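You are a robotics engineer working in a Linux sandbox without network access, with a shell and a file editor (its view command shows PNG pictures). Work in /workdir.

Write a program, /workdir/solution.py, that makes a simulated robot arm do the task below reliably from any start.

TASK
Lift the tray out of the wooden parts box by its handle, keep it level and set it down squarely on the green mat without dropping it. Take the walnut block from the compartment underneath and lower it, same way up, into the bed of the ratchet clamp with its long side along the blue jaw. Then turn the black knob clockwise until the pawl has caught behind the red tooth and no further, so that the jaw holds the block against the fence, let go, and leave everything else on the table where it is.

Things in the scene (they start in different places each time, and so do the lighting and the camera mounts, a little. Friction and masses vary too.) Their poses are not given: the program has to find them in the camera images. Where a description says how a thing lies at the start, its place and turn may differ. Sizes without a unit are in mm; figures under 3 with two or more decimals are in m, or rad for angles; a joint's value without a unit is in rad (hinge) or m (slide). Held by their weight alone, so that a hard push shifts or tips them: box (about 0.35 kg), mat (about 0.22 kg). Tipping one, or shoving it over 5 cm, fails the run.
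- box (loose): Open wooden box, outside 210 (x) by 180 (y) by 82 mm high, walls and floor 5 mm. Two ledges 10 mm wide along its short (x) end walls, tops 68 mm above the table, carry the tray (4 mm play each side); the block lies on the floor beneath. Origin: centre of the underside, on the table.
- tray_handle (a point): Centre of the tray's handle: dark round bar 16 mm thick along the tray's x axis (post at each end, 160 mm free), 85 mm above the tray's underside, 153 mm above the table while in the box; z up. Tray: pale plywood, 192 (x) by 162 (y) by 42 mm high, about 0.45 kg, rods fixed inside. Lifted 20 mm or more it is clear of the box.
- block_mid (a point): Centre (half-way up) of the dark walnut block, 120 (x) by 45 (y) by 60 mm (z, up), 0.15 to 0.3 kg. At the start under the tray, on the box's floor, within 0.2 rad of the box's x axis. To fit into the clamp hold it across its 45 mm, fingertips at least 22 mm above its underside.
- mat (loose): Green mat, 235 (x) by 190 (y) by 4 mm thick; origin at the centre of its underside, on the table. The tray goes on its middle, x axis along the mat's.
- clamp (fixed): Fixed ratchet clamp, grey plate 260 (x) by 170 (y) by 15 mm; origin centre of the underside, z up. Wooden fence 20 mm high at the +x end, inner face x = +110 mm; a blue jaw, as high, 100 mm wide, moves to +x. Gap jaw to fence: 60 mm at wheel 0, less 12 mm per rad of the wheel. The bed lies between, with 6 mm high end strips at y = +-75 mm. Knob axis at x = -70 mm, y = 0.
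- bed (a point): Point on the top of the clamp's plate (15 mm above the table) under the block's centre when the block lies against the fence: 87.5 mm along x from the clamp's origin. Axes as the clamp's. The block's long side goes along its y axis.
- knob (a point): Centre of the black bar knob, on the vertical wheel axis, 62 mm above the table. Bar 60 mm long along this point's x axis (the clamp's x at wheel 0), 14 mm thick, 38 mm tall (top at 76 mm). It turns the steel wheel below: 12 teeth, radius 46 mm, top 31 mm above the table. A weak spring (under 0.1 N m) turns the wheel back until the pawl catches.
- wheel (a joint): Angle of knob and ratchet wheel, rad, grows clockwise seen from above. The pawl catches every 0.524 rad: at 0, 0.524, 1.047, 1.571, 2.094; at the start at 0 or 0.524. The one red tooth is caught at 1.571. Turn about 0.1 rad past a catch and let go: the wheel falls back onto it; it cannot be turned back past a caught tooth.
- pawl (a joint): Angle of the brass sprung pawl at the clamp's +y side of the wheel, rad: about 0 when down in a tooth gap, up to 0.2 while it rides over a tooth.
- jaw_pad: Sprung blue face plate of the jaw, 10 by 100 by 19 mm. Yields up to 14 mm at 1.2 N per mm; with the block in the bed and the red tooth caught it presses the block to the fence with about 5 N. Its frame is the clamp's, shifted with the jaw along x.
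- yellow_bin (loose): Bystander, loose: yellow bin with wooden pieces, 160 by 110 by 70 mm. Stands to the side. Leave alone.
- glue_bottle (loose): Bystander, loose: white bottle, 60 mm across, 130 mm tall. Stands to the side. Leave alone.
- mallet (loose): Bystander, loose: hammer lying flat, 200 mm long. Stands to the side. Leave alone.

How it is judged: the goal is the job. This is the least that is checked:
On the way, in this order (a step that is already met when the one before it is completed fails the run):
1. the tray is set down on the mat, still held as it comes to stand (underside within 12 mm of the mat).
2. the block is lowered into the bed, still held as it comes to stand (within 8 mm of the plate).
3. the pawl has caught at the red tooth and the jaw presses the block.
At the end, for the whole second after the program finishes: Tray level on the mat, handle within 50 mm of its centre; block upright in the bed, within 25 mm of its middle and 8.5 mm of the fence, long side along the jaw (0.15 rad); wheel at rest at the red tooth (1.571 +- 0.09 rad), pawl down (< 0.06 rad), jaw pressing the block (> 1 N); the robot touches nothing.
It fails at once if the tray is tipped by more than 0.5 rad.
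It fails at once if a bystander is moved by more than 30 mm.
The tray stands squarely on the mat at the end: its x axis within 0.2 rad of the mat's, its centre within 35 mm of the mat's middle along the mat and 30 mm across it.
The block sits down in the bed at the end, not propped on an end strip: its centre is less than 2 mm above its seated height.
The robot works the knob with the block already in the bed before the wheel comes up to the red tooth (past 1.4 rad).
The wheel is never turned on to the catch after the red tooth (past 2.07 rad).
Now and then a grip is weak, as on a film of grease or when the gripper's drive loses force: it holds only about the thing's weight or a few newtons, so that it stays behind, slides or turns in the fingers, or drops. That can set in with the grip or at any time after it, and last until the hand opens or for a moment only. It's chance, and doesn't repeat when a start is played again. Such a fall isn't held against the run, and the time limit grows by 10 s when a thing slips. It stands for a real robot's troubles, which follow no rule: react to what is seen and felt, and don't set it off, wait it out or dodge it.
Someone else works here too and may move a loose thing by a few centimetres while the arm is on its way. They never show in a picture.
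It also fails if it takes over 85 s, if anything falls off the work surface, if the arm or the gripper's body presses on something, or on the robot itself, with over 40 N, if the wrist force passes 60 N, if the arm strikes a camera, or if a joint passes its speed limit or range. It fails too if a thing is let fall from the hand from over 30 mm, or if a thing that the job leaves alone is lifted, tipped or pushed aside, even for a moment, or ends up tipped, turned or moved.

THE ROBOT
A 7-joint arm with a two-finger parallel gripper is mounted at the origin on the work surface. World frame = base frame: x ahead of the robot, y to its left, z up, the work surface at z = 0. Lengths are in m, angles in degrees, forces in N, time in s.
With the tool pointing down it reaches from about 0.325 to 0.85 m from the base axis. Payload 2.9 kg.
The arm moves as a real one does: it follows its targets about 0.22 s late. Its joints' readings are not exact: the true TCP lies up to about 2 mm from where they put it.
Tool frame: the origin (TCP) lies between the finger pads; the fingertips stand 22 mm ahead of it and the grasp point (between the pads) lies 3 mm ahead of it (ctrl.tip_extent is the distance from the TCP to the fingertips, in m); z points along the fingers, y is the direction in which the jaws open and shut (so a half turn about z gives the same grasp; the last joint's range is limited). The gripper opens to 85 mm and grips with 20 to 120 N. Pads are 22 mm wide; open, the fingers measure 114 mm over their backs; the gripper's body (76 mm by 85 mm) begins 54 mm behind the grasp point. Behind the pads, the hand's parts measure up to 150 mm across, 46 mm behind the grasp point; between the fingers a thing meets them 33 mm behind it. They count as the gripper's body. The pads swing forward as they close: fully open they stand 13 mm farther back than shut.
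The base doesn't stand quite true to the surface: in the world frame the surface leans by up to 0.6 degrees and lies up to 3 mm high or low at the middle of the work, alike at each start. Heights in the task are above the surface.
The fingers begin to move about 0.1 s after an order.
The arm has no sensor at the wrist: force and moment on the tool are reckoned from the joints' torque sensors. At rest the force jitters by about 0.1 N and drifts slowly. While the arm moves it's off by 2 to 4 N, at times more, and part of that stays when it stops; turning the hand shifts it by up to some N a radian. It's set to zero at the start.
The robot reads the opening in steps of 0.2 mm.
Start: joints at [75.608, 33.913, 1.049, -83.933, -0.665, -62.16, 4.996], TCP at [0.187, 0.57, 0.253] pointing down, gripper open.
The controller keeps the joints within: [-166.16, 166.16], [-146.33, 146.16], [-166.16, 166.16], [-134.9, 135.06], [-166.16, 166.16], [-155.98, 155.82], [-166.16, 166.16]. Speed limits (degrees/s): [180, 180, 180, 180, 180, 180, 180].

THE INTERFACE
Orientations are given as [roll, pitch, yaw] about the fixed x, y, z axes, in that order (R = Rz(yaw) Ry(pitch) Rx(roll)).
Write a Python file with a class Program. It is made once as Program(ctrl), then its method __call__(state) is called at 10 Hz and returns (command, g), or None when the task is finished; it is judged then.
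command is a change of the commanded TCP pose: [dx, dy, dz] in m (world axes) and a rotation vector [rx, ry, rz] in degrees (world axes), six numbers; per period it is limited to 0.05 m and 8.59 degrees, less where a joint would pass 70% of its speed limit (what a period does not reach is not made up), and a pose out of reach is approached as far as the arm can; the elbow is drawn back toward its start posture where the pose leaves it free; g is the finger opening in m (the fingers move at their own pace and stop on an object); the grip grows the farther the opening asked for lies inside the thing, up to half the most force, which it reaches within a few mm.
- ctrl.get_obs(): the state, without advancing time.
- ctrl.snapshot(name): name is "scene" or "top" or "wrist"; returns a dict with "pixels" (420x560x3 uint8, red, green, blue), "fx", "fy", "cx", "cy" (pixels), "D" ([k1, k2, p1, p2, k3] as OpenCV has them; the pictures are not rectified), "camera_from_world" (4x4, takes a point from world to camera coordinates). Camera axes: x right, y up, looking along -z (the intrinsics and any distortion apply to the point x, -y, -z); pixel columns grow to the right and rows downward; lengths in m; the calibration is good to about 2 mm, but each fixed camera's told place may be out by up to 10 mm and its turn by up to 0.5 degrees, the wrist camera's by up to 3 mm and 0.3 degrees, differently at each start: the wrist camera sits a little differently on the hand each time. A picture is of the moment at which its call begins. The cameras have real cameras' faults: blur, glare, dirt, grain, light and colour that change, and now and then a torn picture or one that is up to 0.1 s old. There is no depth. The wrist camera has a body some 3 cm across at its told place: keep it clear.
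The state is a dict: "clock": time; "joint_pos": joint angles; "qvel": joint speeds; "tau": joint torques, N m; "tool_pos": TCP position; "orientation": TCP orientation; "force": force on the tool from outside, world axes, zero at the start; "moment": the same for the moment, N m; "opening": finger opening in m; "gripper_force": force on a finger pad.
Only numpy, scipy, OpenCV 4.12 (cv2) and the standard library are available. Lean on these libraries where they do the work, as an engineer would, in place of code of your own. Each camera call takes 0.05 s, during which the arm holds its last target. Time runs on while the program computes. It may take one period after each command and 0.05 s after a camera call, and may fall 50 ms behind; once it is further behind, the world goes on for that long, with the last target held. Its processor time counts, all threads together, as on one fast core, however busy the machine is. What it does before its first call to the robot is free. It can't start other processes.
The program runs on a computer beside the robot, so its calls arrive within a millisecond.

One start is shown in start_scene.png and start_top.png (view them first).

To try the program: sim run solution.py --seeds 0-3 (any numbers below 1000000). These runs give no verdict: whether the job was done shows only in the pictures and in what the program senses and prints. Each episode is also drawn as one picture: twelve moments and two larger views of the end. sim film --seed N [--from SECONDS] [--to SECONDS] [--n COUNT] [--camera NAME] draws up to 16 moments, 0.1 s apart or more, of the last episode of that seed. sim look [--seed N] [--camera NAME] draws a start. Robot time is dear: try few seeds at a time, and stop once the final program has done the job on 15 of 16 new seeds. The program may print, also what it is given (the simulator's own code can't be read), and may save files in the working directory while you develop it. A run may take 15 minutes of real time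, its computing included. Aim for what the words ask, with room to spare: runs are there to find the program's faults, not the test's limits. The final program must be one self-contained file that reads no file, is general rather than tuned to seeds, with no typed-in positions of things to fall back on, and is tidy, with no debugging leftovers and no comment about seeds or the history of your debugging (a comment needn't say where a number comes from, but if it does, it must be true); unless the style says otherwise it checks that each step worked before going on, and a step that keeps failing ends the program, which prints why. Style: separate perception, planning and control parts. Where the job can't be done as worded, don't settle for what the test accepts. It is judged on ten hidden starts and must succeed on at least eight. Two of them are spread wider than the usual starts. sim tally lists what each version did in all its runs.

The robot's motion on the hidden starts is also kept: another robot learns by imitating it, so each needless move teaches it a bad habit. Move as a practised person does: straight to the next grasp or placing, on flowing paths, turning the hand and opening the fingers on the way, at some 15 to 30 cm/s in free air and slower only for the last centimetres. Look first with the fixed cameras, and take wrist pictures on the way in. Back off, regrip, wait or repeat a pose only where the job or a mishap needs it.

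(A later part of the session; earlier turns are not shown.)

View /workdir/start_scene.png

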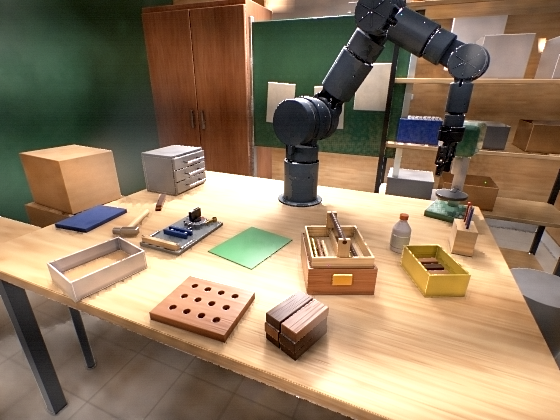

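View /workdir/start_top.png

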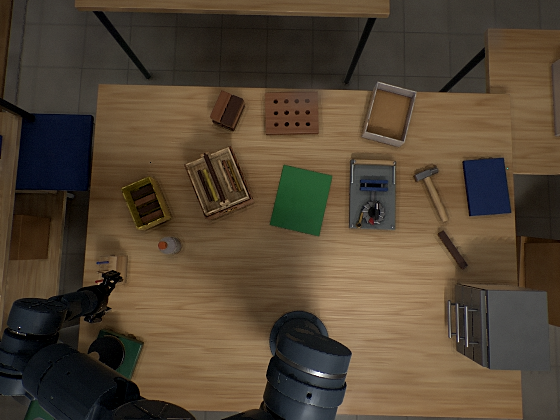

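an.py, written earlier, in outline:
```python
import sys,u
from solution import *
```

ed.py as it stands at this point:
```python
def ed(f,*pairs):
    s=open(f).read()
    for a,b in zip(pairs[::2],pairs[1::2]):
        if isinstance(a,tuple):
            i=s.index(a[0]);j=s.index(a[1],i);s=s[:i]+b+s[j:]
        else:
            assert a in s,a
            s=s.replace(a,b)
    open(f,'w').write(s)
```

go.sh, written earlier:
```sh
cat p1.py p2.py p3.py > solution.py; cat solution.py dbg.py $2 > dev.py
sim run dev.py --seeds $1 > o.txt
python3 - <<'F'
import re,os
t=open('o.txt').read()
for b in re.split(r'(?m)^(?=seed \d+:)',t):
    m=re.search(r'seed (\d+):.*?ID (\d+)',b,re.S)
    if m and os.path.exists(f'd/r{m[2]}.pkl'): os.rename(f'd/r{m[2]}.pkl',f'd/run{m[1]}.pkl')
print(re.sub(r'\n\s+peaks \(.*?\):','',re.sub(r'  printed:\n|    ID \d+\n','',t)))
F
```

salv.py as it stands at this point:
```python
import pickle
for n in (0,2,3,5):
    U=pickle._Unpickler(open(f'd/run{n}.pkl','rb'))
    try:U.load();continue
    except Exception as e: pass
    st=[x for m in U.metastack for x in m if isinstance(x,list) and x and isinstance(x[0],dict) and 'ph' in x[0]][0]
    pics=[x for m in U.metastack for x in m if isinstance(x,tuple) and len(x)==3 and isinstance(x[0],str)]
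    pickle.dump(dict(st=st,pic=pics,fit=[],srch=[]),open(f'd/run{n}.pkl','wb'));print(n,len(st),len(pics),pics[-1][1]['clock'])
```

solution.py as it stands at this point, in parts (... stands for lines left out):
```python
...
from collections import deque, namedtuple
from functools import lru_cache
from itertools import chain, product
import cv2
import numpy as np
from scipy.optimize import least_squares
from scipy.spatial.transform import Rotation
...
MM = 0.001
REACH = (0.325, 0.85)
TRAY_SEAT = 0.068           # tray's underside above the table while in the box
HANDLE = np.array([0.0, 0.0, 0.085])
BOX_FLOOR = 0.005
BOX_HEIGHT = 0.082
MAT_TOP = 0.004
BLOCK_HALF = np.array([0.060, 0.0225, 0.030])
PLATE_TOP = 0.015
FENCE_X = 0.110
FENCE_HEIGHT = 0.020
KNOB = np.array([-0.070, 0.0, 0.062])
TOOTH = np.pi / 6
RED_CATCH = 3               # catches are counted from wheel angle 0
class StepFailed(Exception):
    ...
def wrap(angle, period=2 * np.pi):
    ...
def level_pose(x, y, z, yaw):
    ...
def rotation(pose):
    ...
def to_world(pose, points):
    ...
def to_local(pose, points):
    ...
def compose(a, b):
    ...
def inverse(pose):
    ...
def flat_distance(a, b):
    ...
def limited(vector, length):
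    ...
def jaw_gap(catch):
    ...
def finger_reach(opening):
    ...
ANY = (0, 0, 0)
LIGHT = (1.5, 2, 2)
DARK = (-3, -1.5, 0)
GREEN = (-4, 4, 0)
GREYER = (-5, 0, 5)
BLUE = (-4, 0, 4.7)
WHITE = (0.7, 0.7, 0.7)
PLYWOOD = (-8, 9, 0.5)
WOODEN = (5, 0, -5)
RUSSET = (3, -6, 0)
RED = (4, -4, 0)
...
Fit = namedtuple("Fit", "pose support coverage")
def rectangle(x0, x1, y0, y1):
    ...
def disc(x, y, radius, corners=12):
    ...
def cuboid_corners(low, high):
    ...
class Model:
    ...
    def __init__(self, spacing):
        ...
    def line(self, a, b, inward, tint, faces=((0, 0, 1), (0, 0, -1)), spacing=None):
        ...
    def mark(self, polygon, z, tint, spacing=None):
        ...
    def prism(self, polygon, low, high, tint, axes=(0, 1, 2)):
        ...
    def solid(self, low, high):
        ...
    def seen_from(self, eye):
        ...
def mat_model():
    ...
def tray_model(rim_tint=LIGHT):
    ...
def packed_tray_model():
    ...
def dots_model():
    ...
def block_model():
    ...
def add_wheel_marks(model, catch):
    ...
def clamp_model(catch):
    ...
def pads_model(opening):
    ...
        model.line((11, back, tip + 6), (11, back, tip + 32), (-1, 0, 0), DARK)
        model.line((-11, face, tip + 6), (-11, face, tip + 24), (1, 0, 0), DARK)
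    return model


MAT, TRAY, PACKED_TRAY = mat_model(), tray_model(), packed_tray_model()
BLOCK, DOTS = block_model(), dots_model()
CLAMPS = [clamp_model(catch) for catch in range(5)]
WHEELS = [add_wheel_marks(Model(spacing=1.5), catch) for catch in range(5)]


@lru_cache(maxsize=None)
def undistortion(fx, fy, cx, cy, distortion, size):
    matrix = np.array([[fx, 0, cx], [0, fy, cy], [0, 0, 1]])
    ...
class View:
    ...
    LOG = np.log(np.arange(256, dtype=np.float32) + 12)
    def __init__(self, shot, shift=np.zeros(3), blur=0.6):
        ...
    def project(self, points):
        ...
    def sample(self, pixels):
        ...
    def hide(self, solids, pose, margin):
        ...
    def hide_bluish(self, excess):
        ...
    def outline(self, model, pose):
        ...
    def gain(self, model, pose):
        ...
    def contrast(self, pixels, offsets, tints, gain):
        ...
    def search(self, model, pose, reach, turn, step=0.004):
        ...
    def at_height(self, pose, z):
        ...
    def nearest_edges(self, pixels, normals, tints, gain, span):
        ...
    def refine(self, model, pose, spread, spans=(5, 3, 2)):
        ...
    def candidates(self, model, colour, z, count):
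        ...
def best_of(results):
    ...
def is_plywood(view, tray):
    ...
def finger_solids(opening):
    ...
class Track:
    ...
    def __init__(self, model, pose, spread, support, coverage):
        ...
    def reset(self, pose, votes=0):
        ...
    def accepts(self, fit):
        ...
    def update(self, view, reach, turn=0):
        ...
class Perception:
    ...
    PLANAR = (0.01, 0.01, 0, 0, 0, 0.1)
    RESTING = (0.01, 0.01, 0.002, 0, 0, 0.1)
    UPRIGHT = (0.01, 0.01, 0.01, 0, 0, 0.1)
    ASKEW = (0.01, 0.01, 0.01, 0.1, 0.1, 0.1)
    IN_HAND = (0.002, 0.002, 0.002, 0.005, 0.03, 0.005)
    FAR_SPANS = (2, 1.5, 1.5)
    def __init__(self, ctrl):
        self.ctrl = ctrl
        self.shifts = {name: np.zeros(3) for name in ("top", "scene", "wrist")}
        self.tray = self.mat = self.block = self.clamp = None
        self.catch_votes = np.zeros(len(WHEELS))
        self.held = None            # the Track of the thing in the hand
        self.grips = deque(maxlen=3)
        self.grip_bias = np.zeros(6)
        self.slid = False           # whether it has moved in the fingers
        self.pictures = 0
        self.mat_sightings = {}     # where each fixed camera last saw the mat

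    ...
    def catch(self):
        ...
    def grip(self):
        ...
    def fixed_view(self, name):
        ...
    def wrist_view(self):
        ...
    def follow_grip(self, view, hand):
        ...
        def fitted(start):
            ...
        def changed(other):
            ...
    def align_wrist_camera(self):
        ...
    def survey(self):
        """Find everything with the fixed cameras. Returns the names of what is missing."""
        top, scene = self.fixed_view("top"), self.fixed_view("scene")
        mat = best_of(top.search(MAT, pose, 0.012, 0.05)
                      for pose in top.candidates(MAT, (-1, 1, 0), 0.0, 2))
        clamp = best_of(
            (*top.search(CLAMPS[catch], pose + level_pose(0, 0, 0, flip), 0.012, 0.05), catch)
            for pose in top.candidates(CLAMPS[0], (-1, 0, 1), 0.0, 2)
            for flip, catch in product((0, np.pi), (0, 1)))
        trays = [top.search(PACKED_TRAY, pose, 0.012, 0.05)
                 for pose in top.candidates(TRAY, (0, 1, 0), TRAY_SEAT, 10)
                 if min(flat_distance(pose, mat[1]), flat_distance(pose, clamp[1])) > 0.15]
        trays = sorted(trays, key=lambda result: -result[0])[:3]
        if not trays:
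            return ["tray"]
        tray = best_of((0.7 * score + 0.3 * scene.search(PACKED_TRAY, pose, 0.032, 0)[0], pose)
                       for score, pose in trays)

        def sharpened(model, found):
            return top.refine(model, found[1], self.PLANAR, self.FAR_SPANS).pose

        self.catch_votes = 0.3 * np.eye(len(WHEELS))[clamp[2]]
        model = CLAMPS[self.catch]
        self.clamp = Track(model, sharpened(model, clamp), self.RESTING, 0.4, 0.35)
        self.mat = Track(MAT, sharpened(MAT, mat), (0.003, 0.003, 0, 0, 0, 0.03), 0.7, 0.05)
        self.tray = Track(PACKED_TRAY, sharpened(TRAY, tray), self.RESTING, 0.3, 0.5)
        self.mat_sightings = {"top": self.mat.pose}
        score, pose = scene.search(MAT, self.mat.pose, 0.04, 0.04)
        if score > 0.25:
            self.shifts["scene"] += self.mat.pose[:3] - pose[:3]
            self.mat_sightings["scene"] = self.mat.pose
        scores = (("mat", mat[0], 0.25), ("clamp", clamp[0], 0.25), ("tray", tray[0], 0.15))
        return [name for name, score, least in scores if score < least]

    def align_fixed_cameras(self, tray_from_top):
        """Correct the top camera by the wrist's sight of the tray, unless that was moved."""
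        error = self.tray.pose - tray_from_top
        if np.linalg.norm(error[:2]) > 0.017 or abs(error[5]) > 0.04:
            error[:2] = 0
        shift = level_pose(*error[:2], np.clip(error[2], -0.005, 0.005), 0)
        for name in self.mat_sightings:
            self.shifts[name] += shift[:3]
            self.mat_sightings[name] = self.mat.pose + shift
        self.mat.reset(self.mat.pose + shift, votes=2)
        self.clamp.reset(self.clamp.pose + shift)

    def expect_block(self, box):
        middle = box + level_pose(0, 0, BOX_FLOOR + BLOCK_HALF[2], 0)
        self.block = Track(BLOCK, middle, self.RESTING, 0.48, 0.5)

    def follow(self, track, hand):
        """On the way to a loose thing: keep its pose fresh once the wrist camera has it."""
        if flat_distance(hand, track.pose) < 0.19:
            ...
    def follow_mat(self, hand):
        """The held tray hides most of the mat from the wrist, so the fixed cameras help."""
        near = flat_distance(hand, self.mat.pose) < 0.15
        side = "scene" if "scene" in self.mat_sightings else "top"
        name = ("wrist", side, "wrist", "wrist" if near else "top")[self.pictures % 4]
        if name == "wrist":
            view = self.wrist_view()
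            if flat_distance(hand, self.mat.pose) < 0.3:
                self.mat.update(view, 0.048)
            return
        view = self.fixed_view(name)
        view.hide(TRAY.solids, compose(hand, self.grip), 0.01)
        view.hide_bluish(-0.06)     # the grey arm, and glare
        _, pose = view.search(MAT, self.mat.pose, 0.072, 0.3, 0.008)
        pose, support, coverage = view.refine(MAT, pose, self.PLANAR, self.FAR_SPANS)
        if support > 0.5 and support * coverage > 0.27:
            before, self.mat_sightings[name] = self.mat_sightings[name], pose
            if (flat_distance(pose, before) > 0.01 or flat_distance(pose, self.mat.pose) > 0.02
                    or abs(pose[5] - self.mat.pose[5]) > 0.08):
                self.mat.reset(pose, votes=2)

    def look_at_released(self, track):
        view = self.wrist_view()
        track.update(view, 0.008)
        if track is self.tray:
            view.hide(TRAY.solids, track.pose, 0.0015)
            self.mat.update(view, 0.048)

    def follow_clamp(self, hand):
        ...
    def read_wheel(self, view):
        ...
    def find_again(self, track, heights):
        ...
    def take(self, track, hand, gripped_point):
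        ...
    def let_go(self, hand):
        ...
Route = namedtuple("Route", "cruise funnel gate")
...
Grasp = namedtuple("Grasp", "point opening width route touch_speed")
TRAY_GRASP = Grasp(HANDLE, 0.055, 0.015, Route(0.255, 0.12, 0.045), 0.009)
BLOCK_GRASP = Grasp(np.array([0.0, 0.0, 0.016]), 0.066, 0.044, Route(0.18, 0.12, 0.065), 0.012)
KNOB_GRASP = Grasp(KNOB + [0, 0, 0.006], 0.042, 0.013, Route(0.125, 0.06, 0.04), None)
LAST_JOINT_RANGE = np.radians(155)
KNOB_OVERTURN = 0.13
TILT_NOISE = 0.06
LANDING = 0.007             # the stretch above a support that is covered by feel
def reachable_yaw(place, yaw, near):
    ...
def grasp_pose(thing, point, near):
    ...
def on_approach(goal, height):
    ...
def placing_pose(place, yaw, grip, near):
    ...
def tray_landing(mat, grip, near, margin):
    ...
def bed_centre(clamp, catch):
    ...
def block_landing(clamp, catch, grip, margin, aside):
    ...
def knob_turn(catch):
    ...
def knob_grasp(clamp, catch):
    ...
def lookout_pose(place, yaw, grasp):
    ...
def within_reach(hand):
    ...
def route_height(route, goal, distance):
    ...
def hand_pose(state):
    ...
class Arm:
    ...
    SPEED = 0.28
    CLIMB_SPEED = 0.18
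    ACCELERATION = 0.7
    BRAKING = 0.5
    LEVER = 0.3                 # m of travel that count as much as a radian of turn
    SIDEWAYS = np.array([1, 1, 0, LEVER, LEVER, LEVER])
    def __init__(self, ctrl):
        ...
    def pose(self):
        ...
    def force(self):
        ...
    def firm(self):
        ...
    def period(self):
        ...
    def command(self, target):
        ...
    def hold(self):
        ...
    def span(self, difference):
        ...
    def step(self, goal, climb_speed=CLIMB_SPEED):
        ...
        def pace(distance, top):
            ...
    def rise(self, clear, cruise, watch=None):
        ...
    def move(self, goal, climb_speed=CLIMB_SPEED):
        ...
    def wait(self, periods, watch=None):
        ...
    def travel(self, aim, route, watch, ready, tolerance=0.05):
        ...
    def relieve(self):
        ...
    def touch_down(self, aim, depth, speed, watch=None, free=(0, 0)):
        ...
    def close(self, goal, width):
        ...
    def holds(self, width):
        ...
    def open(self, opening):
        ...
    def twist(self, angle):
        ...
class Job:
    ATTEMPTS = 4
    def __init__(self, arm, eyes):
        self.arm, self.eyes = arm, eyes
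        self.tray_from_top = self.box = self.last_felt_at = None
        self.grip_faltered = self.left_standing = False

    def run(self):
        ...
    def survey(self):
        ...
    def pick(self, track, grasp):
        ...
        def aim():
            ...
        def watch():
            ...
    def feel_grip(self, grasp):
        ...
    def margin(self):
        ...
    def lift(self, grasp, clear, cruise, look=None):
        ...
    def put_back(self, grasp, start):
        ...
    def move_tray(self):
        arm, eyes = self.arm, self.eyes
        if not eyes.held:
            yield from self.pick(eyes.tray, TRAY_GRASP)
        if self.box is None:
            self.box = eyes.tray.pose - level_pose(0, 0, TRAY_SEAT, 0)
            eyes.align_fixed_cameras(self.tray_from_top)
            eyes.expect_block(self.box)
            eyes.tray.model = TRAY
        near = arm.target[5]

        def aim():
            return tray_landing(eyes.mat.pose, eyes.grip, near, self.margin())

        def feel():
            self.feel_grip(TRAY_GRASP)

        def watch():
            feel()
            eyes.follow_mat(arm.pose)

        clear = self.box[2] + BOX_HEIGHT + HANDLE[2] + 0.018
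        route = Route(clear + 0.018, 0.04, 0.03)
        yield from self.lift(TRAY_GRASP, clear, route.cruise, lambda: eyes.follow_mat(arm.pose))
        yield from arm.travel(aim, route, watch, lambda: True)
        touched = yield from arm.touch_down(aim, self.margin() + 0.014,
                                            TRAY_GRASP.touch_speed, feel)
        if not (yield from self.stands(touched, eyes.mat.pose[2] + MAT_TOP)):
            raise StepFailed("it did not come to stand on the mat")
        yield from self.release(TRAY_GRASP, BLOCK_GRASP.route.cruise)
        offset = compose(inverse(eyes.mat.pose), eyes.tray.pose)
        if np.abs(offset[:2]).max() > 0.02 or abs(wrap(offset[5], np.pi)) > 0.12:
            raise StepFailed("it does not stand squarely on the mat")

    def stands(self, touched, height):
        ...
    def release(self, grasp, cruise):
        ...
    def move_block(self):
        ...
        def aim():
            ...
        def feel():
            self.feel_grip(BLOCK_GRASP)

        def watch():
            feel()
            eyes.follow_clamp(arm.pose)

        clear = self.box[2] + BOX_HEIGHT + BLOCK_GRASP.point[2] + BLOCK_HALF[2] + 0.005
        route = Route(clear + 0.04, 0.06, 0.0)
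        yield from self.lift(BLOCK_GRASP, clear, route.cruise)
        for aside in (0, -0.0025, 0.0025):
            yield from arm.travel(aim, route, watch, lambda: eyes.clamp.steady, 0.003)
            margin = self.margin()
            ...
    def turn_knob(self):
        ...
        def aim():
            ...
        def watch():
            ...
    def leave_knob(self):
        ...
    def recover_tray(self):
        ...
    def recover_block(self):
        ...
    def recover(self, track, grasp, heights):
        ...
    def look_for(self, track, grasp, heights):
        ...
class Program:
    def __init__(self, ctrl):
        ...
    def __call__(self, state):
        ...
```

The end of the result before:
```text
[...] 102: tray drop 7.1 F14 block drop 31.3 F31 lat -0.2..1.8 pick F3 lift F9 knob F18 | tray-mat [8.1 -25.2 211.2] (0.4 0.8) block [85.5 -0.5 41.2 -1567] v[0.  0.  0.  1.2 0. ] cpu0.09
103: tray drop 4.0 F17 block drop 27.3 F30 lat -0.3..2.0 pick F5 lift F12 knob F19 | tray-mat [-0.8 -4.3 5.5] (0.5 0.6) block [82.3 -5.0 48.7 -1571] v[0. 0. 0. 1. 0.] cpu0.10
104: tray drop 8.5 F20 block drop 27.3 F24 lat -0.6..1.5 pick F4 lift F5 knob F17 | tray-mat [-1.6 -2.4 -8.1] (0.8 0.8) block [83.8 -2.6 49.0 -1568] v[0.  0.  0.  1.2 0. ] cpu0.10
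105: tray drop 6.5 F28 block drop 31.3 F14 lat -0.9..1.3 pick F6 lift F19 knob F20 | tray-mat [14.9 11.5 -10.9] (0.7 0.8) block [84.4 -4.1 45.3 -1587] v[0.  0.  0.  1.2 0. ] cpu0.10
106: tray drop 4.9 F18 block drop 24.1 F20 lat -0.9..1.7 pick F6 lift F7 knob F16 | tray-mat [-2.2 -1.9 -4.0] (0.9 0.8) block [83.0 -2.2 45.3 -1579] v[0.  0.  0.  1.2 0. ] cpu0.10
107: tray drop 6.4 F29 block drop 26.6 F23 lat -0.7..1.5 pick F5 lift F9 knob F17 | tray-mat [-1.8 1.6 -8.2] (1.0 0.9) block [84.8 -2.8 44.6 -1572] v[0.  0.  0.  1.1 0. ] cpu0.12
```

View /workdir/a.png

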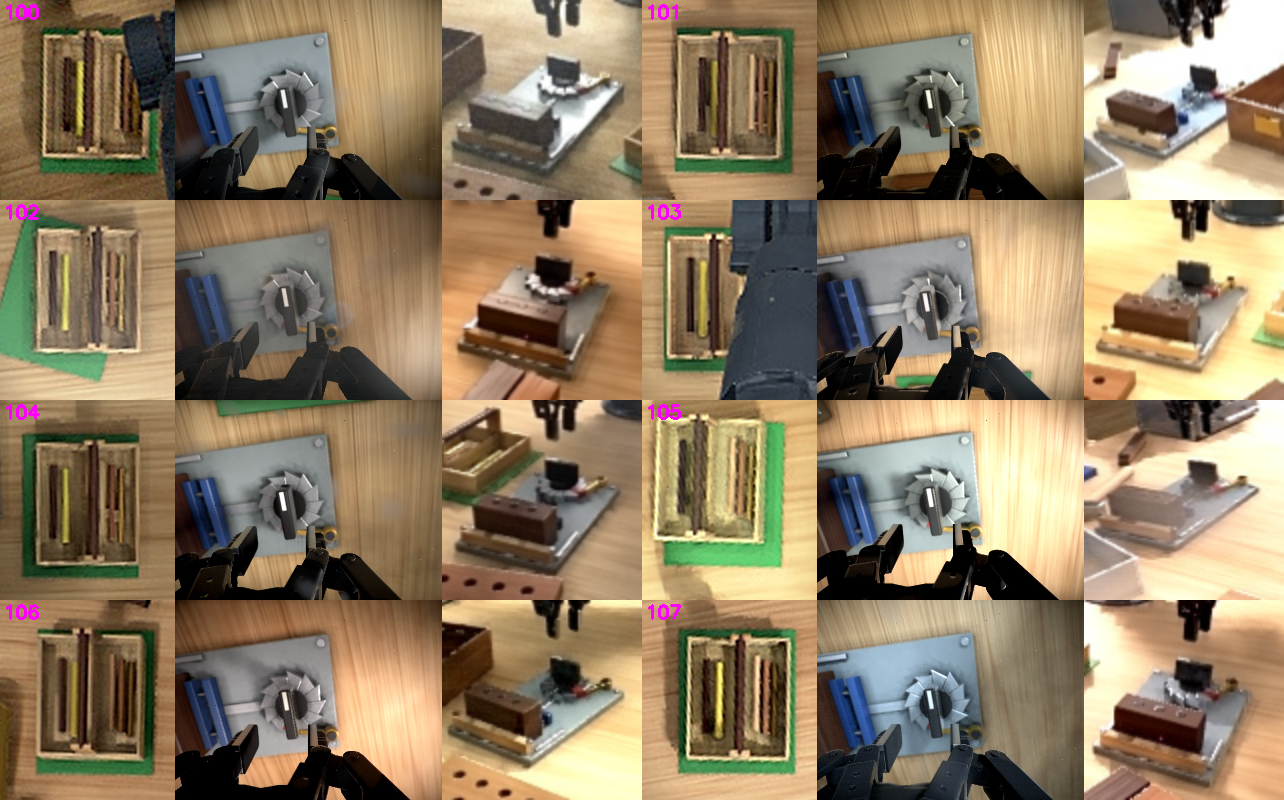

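```bash
cd /workdir; for n in 102 105; do python3 an.py f $n 0 11 | grep mat; python3 -c "
from an import *
for r in u.load('d/run$n.pkl')['st']:
  if 'move_tray/travel' in r['ph']: print(round(r['st']['clock'],2),mm(r['mat'][[0,1,5]]),mm(r['st']['tool_pos']))"; done; python3 an.py p 105 5.8 7.3 9; cp a.png b.png; python3 an.py p 102 5.6 7.4 12
```

View /workdir/a.png

View /workdir/b.png

```text
0.10 scene mat  [490.7 -257.2 0.0 0 0 -370] 0.98 1.00 [0.75, 0.21, 0.46]
4.67 top mat  [479.6 -262.8 -1.0 0 0 -370] 0.98 1.00 [0.75]
4.83 wrist mat  [479.4 -263.7 -1.0 0 0 -360] 1.00 0.18 [0.14]
4.97 scene mat  [477.5 -255.3 -1.0 0 0 -362] 0.91 0.51 [0.41]
5.12 wrist mat  [479.1 -263.9 -1.0 0 0 -361] 0.99 0.23 [0.18]
5.28 top mat  [479.6 -262.8 -1.0 0 0 -370] 0.98 1.00 [0.75]
5.42 wrist mat  [478.7 -264.3 -1.0 0 0 -362] 0.99 0.22 [0.19]
5.58 scene mat  [473.9 -265.0 -1.0 0 0 -350] 0.81 0.46 [0.33]
5.72 wrist mat  [450.1 -253.7 -1.0 0 0 -358] 0.97 0.30 [0.24]
5.88 wrist mat  [453.6 -253.7 -1.0 0 0 -360] 0.98 0.29 [0.23]
6.03 wrist mat  [453.0 -253.4 -1.0 0 0 -360] 0.97 0.26 [0.2]
6.17 scene mat  [454.2 -283.9 -1.0 0 0 -97] 0.55 0.74 [0.4]
6.33 wrist mat  [454.2 -255.9 -1.0 0 0 -97] 0.00 0.00 [-0.0]
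6.47 wrist mat  [438.2 -271.9 -1.0 0 0 -97] 0.00 0.00 [-0.0]
6.62 wrist mat  [438.2 -283.9 -1.0 0 0 -97] 0.00 0.00 [-0.0]
6.78 scene mat  [451.5 -283.2 -1.0 0 0 -90] 0.57 0.71 [0.38]
6.92 wrist mat  [466.9 -290.6 -1.0 0 0 -98] 0.33 0.06 [0.02]
7.08 wrist mat  [466.3 -292.1 -1.0 0 0 -63] 0.24 0.04 [0.02]
7.22 wrist mat  [437.9 -249.5 -1.0 0 0 -348] 0.46 0.05 [0.02]
8.57 wrist mat  [429.8 -244.7 -1.0 0 0 -141] 0.18 0.09 [0.02]
8.72 wrist mat  [430.1 -243.8 -1.0 0 0 -142] 0.17 0.09 [0.02]
4.97 [479.6 -262.8 -370.0] [581.6 -11.3 160.9]
5.12 [479.4 -263.7 -361.4] [577.9 -11.3 179.8]
5.28 [479.4 -263.7 -361.4] [578.5 -19.1 196.6]
5.42 [479.1 -263.9 -361.4] [575.5 -38.6 203.5]
5.58 [473.9 -265.0 -350.0] [556.4 -74.4 202.9]
5.72 [473.9 -265.0 -350.0] [541.1 -112.2 203.6]
5.88 [453.6 -253.7 -358.0] [525.1 -150.5 203.8]
6.03 [453.0 -253.7 -359.8] [508.4 -188.8 203.9]
6.17 [454.2 -283.9 -97.4] [488.1 -219.2 203.3]
6.33 [454.2 -283.9 -97.4] [470.9 -239.0 195.7]
6.47 [454.2 -283.9 -97.4] [455.6 -256.2 189.8]
6.62 [454.2 -283.9 -97.4] [450.0 -270.6 183.9]
6.78 [454.2 -283.9 -97.4] [451.6 -280.0 165.7]
6.92 [454.2 -283.9 -97.4] [453.0 -284.4 144.6]
7.08 [454.2 -283.9 -97.4] [455.3 -285.9 126.0]
0.10 scene mat  [536.9 432.8 0.0 0 0 -177] 0.98 1.00 [0.75, 0.28, 0.74]
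4.29 top mat  [536.9 432.6 -1.5 0 0 -178] 0.98 0.89 [0.7]
4.59 scene mat  [539.7 431.4 -1.5 0 0 -165] 0.91 1.00 [0.75]
4.89 top mat  [536.9 432.3 -1.5 0 0 -177] 0.98 0.80 [0.63]
5.19 scene mat  [539.7 431.6 -1.5 0 0 -165] 0.90 1.00 [0.75]
5.34 wrist mat  [522.1 420.2 -1.5 0 0 -168] 0.99 0.08 [0.06]
5.49 top mat  [535.9 432.3 -1.5 0 0 -179] 0.95 0.06 [0.1]
5.64 wrist mat  [527.6 452.5 -1.5 0 0 -187] 0.91 0.11 [0.1]
5.79 scene mat  [539.8 431.7 -1.5 0 0 -166] 0.92 0.95 [0.71]
5.94 wrist mat  [540.2 437.3 -1.5 0 0 -159] 0.87 0.29 [0.25]
6.09 wrist mat  [543.6 437.5 -1.5 0 0 -158] 0.99 0.08 [0.06]
6.24 wrist mat  [548.2 449.5 -1.5 0 0 -159] 0.00 0.07 [0.06]
6.39 scene mat  [563.4 450.8 -1.5 0 0 -163] 0.95 0.76 [0.56]
6.54 wrist mat  [544.4 438.4 -1.5 0 0 -156] 0.97 0.14 [0.11]
6.69 wrist mat  [555.6 430.8 -1.5 0 0 -124] 0.28 0.14 [0.03]
6.84 wrist mat  [559.4 450.8 -1.5 0 0 -163] 0.00 0.00 [-0.0]
6.99 scene mat  [562.4 452.5 -1.5 0 0 -177] 0.93 0.58 [0.42]
7.14 wrist mat  [559.4 450.8 -1.5 0 0 -163] 0.00 0.00 [-0.0]
7.29 wrist mat  [543.5 439.4 -1.5 0 0 -155] 0.55 0.18 [0.13]
8.44 wrist mat  [545.2 439.4 -1.5 0 0 -154] 0.96 0.18 [0.14]
8.59 wrist mat  [545.0 439.4 -1.5 0 0 -154] 0.97 0.19 [0.14]
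4.59 [536.9 432.8 -176.6] [463.7 71.5 157.8]
4.74 [536.9 432.8 -176.6] [460.8 71.6 177.0]
4.89 [536.9 432.8 -176.6] [467.4 81.0 195.5]
5.04 [536.9 432.8 -176.6] [472.3 104.2 203.4]
5.19 [536.9 432.8 -176.6] [480.9 138.5 207.7]
5.34 [536.9 432.8 -176.6] [489.2 175.6 207.9]
5.49 [536.9 432.8 -176.6] [498.3 214.0 208.5]
5.64 [527.6 432.8 -176.6] [506.3 256.4 208.2]
5.79 [527.6 432.8 -176.6] [515.0 297.2 208.3]
5.94 [527.6 437.3 -167.7] [521.5 338.7 208.0]
6.09 [540.2 437.5 -158.7] [526.0 375.8 207.4]
6.24 [540.2 437.5 -158.7] [529.4 404.9 203.6]
6.39 [563.4 450.8 -163.2] [536.7 423.7 190.0]
6.54 [563.4 450.8 -163.2] [534.2 433.7 168.3]
6.69 [563.4 450.8 -163.2] [550.3 444.7 161.0]
6.84 [563.4 450.8 -163.2] [561.0 448.9 151.5]
6.99 [563.4 450.8 -163.2] [560.4 446.7 135.7]
7.14 [563.4 450.8 -163.2] [566.8 452.1 124.6]
```

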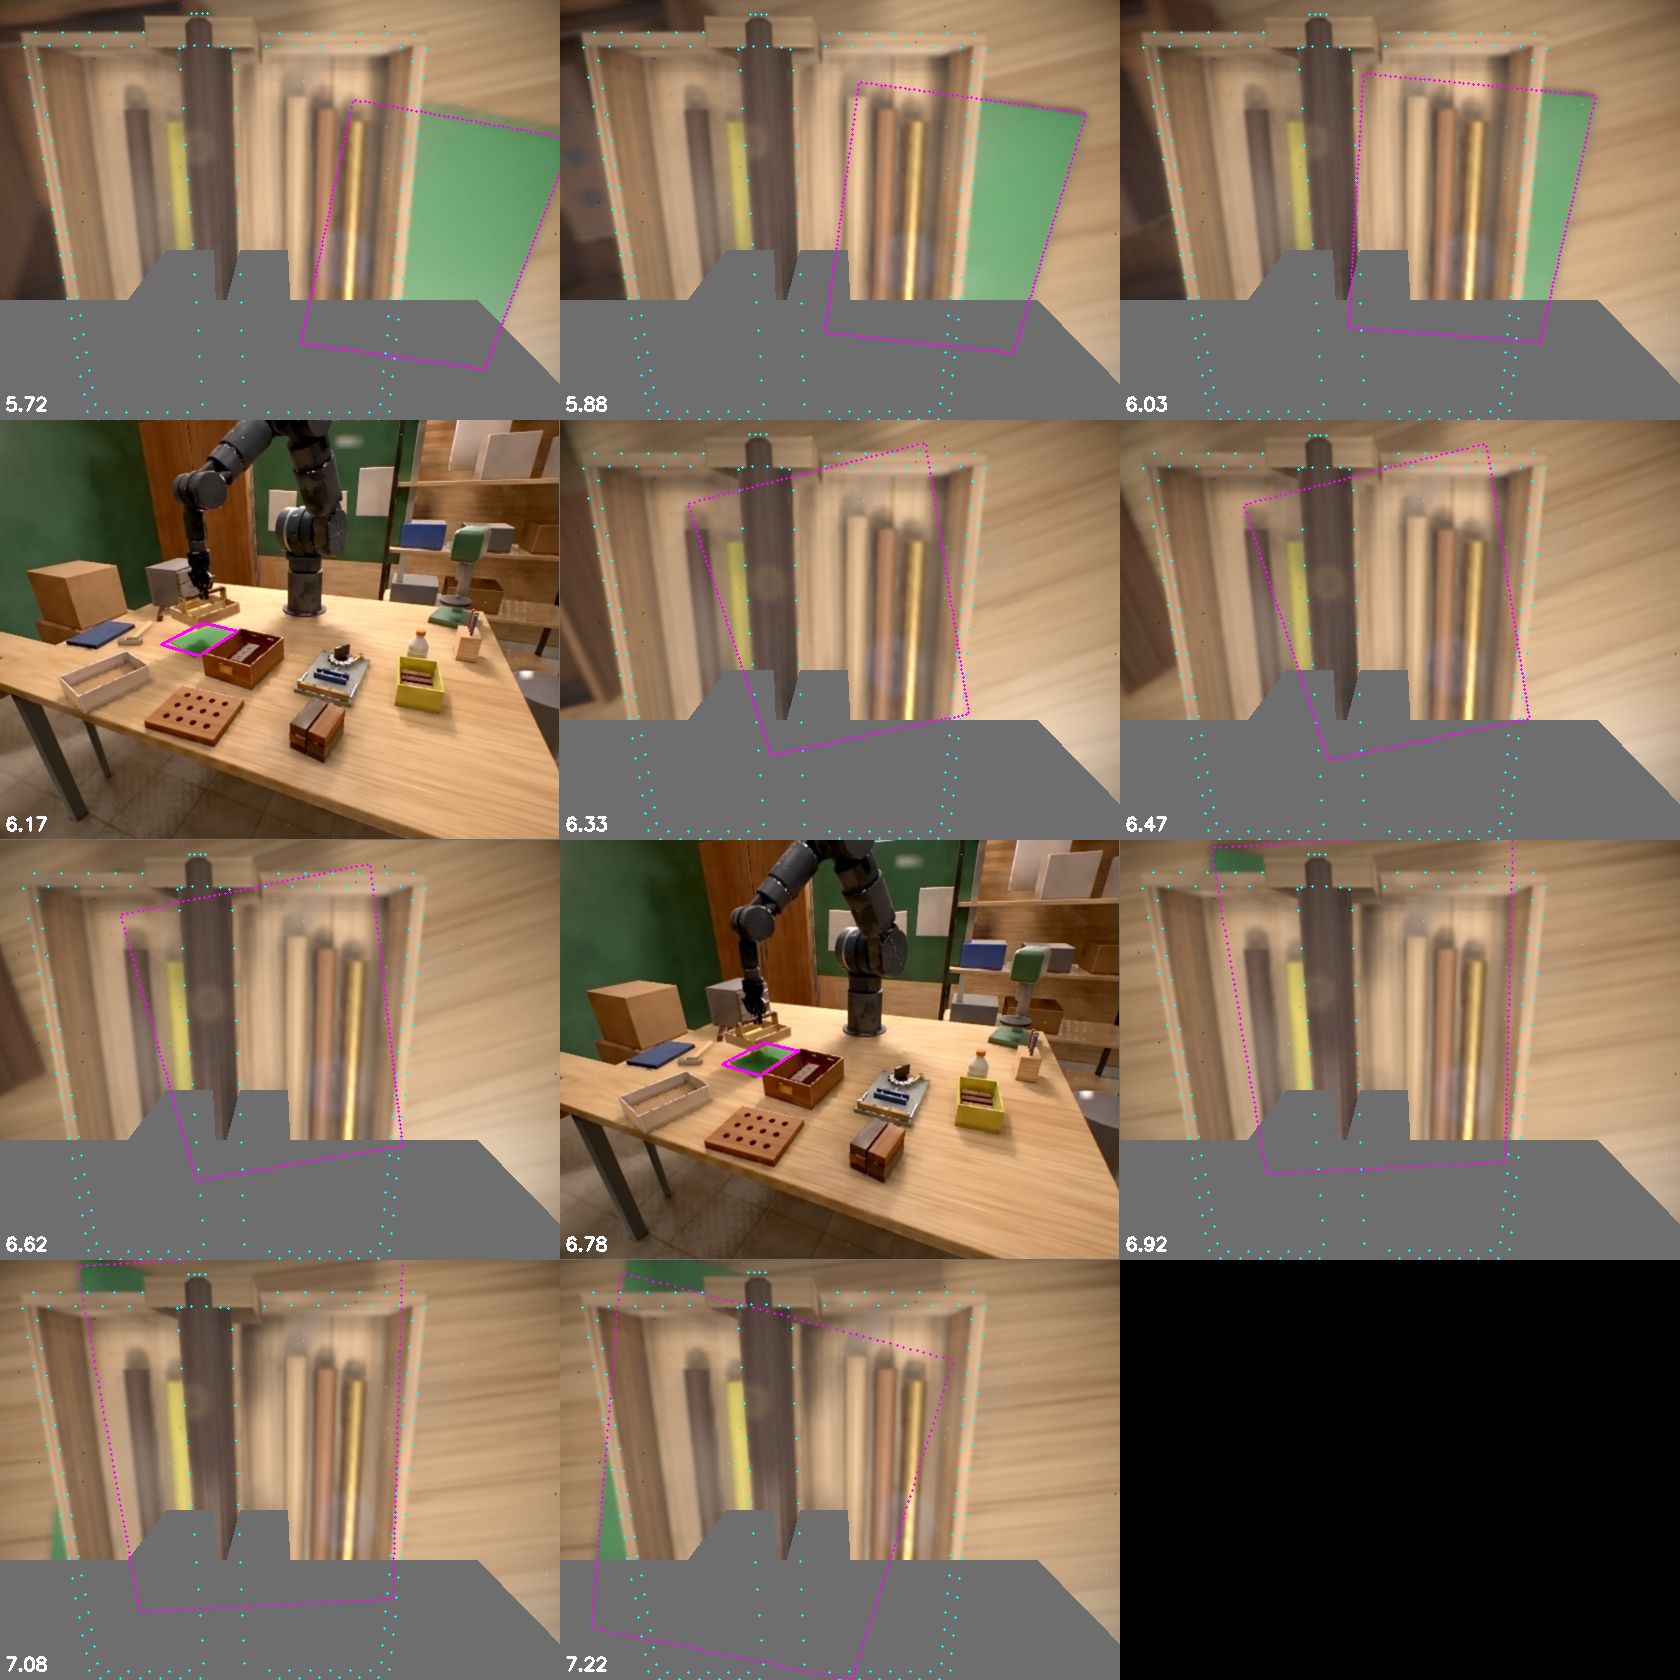

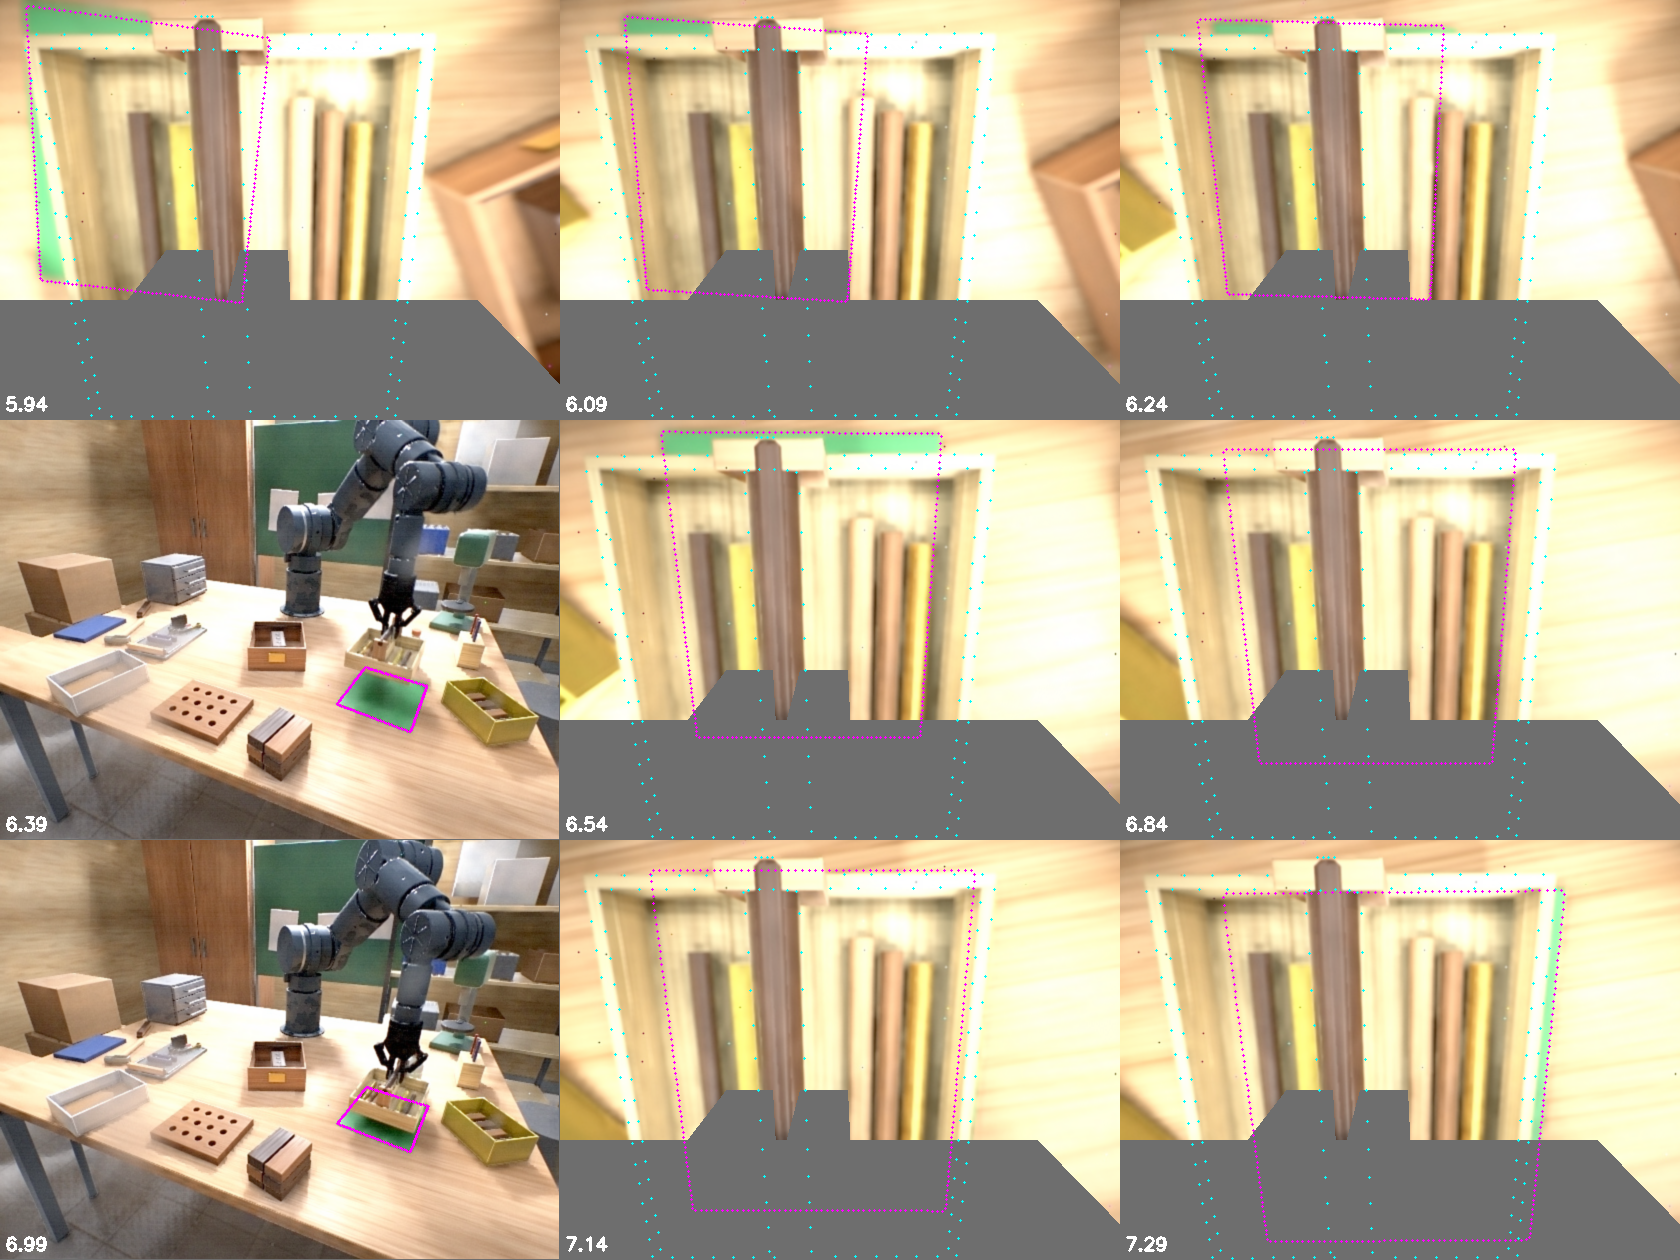

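```bash
cd /workdir; python3 - <<'E'
from ed import ed
ed('p1.py',"CLAMPS = [","BOX_SOLIDS = np.array([[[-0.105, -0.09, 0.0], [0.105, 0.09, BOX_HEIGHT]]])\nCLAMPS = [")
ed('p2.py',('        view = self.fixed_view(name)\n        view.hide(TRAY','    def look_at_released'),'''        view = self.fixed_view(name)
        view.hide(TRAY.solids, compose(hand, self.grip), 0.01)
        view.hide(BOX_SOLIDS, self.box, 0.01)
        seen_before, believed_before = self.mat_sightings[name]
        seen = self.sight_mat(view, seen_before)
        if seen is not None:
            moved = flat_distance(seen, seen_before) > 0.011 or abs(seen[5] - seen_before[5]) > 0.07
            if moved and flat_distance(self.mat.pose, believed_before) < 0.01:
                self.mat.reset(believed_before + seen - seen_before, votes=1)
            self.mat_sightings[name] = seen, self.mat.pose

    def sight_mat(self, view, near):
        """The mat's pose as a fixed camera has it, or None if too little of it shows."""
        view.hide_bluish(-0.06)     # the grey arm, and glare
        start = view.search(MAT, near, 0.064, 0.16, 0.008)[1]
        fit = view.refine(MAT, start, self.PLANAR, self.FAR_SPANS)
        return fit.pose if fit.support > 0.75 and fit.coverage > 0.35 else None

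''',"so the fixed cameras help.\"\"\"","""so the fixed cameras help.

        They are less exact, and count only when they see a move that the wrist has missed.
        \"\"\"""",
"            view.hide(TRAY.solids, track.pose, 0.0015)\n            self.mat.update(view, 0.048)","            view.hide(TRAY.solids, track.pose, 0.0015)\n            self.mat.update(view, 0.048, 0.3)",
('        self.mat_sightings = {"top"','        scores = (("mat"'),'''        self.mat_sightings = {"top": (self.mat.pose, self.mat.pose)}
        score, pose = scene.search(MAT, self.mat.pose, 0.04, 0.04)
        if score > 0.25:
            self.shifts["scene"] += self.mat.pose[:3] - pose[:3]
            self.mat_sightings["scene"] = self.mat_sightings["top"]
''',"self.mat_sightings[name] = self.mat.pose + shift","self.mat_sightings[name] = (self.mat.pose + shift,) * 2",
"# where each fixed camera last saw the mat","# per fixed camera: the mat as last seen and as then believed","> 0.017 or","> 0.025 or",
"self.mat.pose + shift, votes=2","self.mat.pose + shift, votes=2",
"self.block = self.clamp = None\n","self.block = self.clamp = None\n        self.box = None             # its pose when the tray was first gripped\n",
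"    def expect_block(self, box):\n        middle = box +",'''    def unpack_box(self):
        """From now on the tray stands alone, and the block is expected beneath its place."""
        self.tray.model = TRAY
        self.box = self.tray.pose - level_pose(0, 0, TRAY_SEAT, 0)
        middle = self.box +''')
ed('p3.py',('        if self.box is None','        near = arm.target[5]\n'),'''        if eyes.box is None:
            eyes.align_fixed_cameras(self.tray_from_top)
            eyes.unpack_box()
''',"self.box = self.last","self.last","self.box[2]","eyes.box[2]")
E
cat p1.py p2.py p3.py > solution.py; cat > t6.py <<'E'
from an import *
for n in (0,2,5,8,10,13,14,16,20,23,*range(101,108)):
    L=u.load(f'd/run{n}.pkl');S=L['st'];T=np.array([r['st']['clock'] for r in S]);P=L['pic']
    class C:
        o=P[0][1];q=[p[2] for p in P[:3]]
        get_obs=staticmethod(lambda:C.o);snapshot=staticmethod(lambda k:C.q.pop(0))
    e=Perception(C);e.align_wrist_camera();assert not e.survey();t0=e.tray.pose;out=[];end=[]
    for c,o,s in P[3:]:
        r=S[np.searchsorted(T,o['clock']+1e-6)-1];h=hand_pose(o);C.o,C.q=o,[s]
        if 'move_tray' in r['ph'] and r['grip'] is not None:
            if not e.held: e.tray.pose=r['tray'];e.align_fixed_cameras(t0);e.unpack_box();e.take(e.tray,h,HANDLE);b=r['tray']-t0;continue
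            e.pictures={'wrist':0,'scene':1,'top':3 if 'scene' in e.mat_sightings else 1}[c];e.follow_mat(h);out.append((c[0],e.mat.pose))
        elif 'tray/release' in r['ph']:
            e.let_go(h);e.look_at_released(e.tray)
    f=e.mat.pose;print(n,'bias',mm(b[:2]),mm(f[[0,1,5]]),e.mat.confirmed,' '.join(f'{c}{flat_distance(p,f)*1e3:.0f}' for c,p in out))
E
python3 t6.py
```

```text
0 bias [-1.5 1.8] [547.8 332.6 -1.7] True t4 w4 s4 w4 t4 w4 s4 w2 t2 w3 s3 w3 w3 w3 s3 w3 w2 w0 s0
2 bias [-6.9 -3.8] [655.4 -39.3 -517.8] True t16 w16 s16 w16 t16 w16 s16 w16 t16 w15 s15 w15 w15 w15 s5 w5 w3 w5 s5 w5
5 bias [-0.9 1.9] [558.3 -195.8 23.1] False t2 w2 s2 w2 t2 w2 s2 w2 t2 w2 s2 w0 w0 w0 s0 w0 w0 w0 s0 w0 w0 w0
8 bias [0.2 5.7] [532.9 -249.7 454.6] False t16 w16 s16 w16 t16 w16 s16 w16 t16 w16 s16 w15 t15 w13 s13 w13 w13 w0 s0 w0 w0 w0 s0
10 bias [4.8 -1.9] [481.0 10.0 505.7] False w1 s1 w4 t4 w4 s4 w1 w0 w0 s0 w0 w0 w0 s0 w0
13 bias [-7.8 -8.7] [419.6 -6.0 -187.0] False t36 w36 s7 w4 t4 w4 s4 w0 w0 w0 s0 w0 w0 w0 s0 w0
14 bias [0.1 -8.8] [498.5 240.4 -282.8] False t0 w0 s0 w2 t2 w2 s2 w2 t2 w2 s2 w2 w2 w2 s2 w2 w2 w0 s0
16 bias [8.6 7.1] [523.5 -258.0 -156.1] False t18 w18 s18 w17 t17 w17 s2 w2 w3 w2 s2 w2 w2 w2 s9 w9 w4 w0
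20 bias [-0.0 6.5] [495.4 -176.1 597.5] False t32 w32 s32 w32 t32 w32 s32 w32 t32 w32 s32 w32 t5 w2 s2 w2 w2 w2 s2 w2 w2 w2 s2
23 bias [-4.4 4.3] [568.6 -217.1 108.6] True t29 w29 s29 w29 t29 w29 s29 w29 t29 w29 s29 w29 t29 w29 s5 w4 w6 w6 s6 w6 w6 w6 s6 w6
101 bias [-1.3 2.7] [526.6 375.8 -22.9] False w1 t1 w1 s1 w1 t1 w1 s1 w1 t1 w1 s1 w1 w1 w1 s1 w1 w1 w1 s1 w1 w0
102 bias [-11.0 -5.6] [453.1 -256.2 -366.9] False t27 w27 s27 w28 t28 w27 s27 w27 w4 w2 s2 w2 w2 w2 s2 w2 w2 w2
103 bias [-1.9 -17.0] [449.6 282.0 -4.4] False t15 w15 t15 w15 t15 w15 t15 w15 t15 w15 t15 w15 t15 w15 t15 w15 w1 w1 t1 w1 w1 w1 t1 w1 w1 w0
104 bias [12.7 -3.2] [459.3 -195.0 -20.5] False t8 w8 s8 w8 t8 w8 s8 w8 t8 w8 s8 w8 t8 w5 s5 w4 w4 w4 s4 w4 w4 w4 s4 w4 w0
105 bias [-11.5 -12.6] [544.5 438.3 -156.4] False t26 w26 s26 w26 t26 w26 s26 w26 t26 w29 s29 w29 w4 w4 s4 w1 w1 w1 s1 w1 w1
106 bias [1.6 4.5] [599.5 387.4 64.6] False t4 w4 s4 w4 t4 w4 s4 w4 t4 w4 s4 w4 t4 w4 s4 w4 t4 w3 s3 w2 w2 w2 s2 w2 w2 w2 s2 w1 w0
107 bias [3.0 10.3] [472.4 -14.5 -157.1] False t1 w1 t1 w1 t1 w1 t1 w1 w1 w1 t1 w1 w1 w1 t1 w1 w0
```

```bash
cd /workdir; bash go.sh 102,105 | grep -v drawn; python3 sm.py 102 105; python3 -m pyflakes solution.py 2>&1 | head; awk 'length>100{print FNR}' solution.py; sed -n '/^MAT, TRAY/,/^def best_of/p' solution.py | head -60; grep -c "" solution.py; for w in WOODEN WHITE DARK PLYWOOD accepts; do grep -c $w solution.py; done
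```

```text
seed 102: ran (24.43 s, 0.73 s of it while the program computed) {'wrist_N': 25.14, 'joint_speed': 0.38}; upsets: ['mat was moved 26 mm at 5.8 s']
    Done: tray on the mat, block in the clamp, pawl behind the red tooth.
seed 105: ran (25.06 s, 0.76 s of it while the program computed) {'wrist_N': 25.64, 'joint_speed': 0.32}; upsets: ['mat was moved 29 mm at 5.9 s']
    Done: tray on the mat, block in the clamp, pawl behind the red tooth.
2 run

102: tray drop 6.9 F22 block drop 29.4 F27 lat -0.8..1.6 pick F3 lift F9 knob F18 | tray-mat [-1.6 -0.8 -3.9] (0.8 0.8) block [85.0 -0.7 42.7 -1568] v[0.  0.  0.  1.1 0. ] cpu0.10
105: tray drop 6.4 F29 block drop 28.4 F14 lat -1.0..1.3 pick F6 lift F19 knob F18 | tray-mat [-0.9 -4.5 3.5] (1.0 0.8) block [84.0 -5.6 47.8 -1595] v[0.  0.  0.  1.2 0. ] cpu0.10
MAT, TRAY, PACKED_TRAY = mat_model(), tray_model(), packed_tray_model()
BLOCK, DOTS = block_model(), dots_model()
BOX_SOLIDS = np.array([[[-0.105, -0.09, 0.0], [0.105, 0.09, BOX_HEIGHT]]])
CLAMPS = [clamp_model(catch) for catch in range(5)]
WHEELS = [add_wheel_marks(Model(spacing=1.5), catch) for catch in range(5)]


@lru_cache(maxsize=None)
def undistortion(fx, fy, cx, cy, distortion, size):
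    matrix = np.array([[fx, 0, cx], [0, fy, cy], [0, 0, 1]])
    return cv2.initUndistortRectifyMap(matrix, np.array(distortion), None, matrix, size,
                                       cv2.CV_32FC1)


class View:
    """One undistorted picture in log colour. Hidden pixels are NaN."""

    LOG = np.log(np.arange(256, dtype=np.float32) + 12)

    def __init__(self, shot, shift=np.zeros(3), blur=0.6):
        self.blur = blur
        self.focal = np.array([shot["fx"], shot["fy"]], np.float32)
        self.centre = np.array([shot["cx"], shot["cy"]], np.float32)
        told = np.asarray(shot["camera_from_world"])
        self.axes = (told[:3, :3].T * [1, -1, -1]).astype(np.float32)
        self.eye = np.linalg.inv(told)[:3, 3] + shift
        image = cv2.GaussianBlur(self.LOG[shot["pixels"]], (0, 0), blur)
        maps = undistortion(*self.focal, *self.centre, tuple(shot["D"]), image.shape[1::-1])
        self.image = cv2.remap(image, *maps, cv2.INTER_LINEAR, borderValue=(np.nan,) * 3)

    def project(self, points):
        local = (points - self.eye).astype(np.float32) @ self.axes
        return local[..., :2] / np.maximum(local[..., 2:], 0.01) * self.focal + self.centre

    def sample(self, pixels):
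        return cv2.remap(self.image, pixels.astype(np.float32), None, cv2.INTER_LINEAR,
                         borderValue=(np.nan,) * 3)

    def hide(self, solids, pose, margin):
        for low, high in solids:
            corners = self.project(to_world(pose, cuboid_corners(low - margin, high + margin)))
            cv2.fillConvexPoly(self.image, cv2.convexHull(corners.astype(np.int32)), (np.nan,) * 3)

    def hide_bluish(self, excess):
        """Blank out the pixels whose blue exceeds their red and green by this much."""
        red, green, blue = cv2.split(self.image)
        bluish = blue - np.maximum(red, green) > excess
        self.image[cv2.dilate(bluish.astype(np.uint8), None) > 0] = np.nan

    def outline(self, model, pose):
        """The visible edge points, their inward normals in the picture, their tints."""
        edges = model.seen_from(to_local(pose, self.eye))
        points = edges[:, 0]
        pixels = self.project(to_world(pose, points))
        along = self.project(to_world(pose, points + edges[:, 1] * MM)) - pixels
        inward = self.project(to_world(pose, points + edges[:, 2] * MM)) - pixels
        normals = along[:, ::-1] * [1, -1] / (np.linalg.norm(along, axis=1, keepdims=True) + 1e-9)
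        normals *= np.sign((normals * inward).sum(1, keepdims=True))
        return points, normals.astype(np.float32), edges[:, 5].astype(np.float32)

1287
2
2
5
2
2
```

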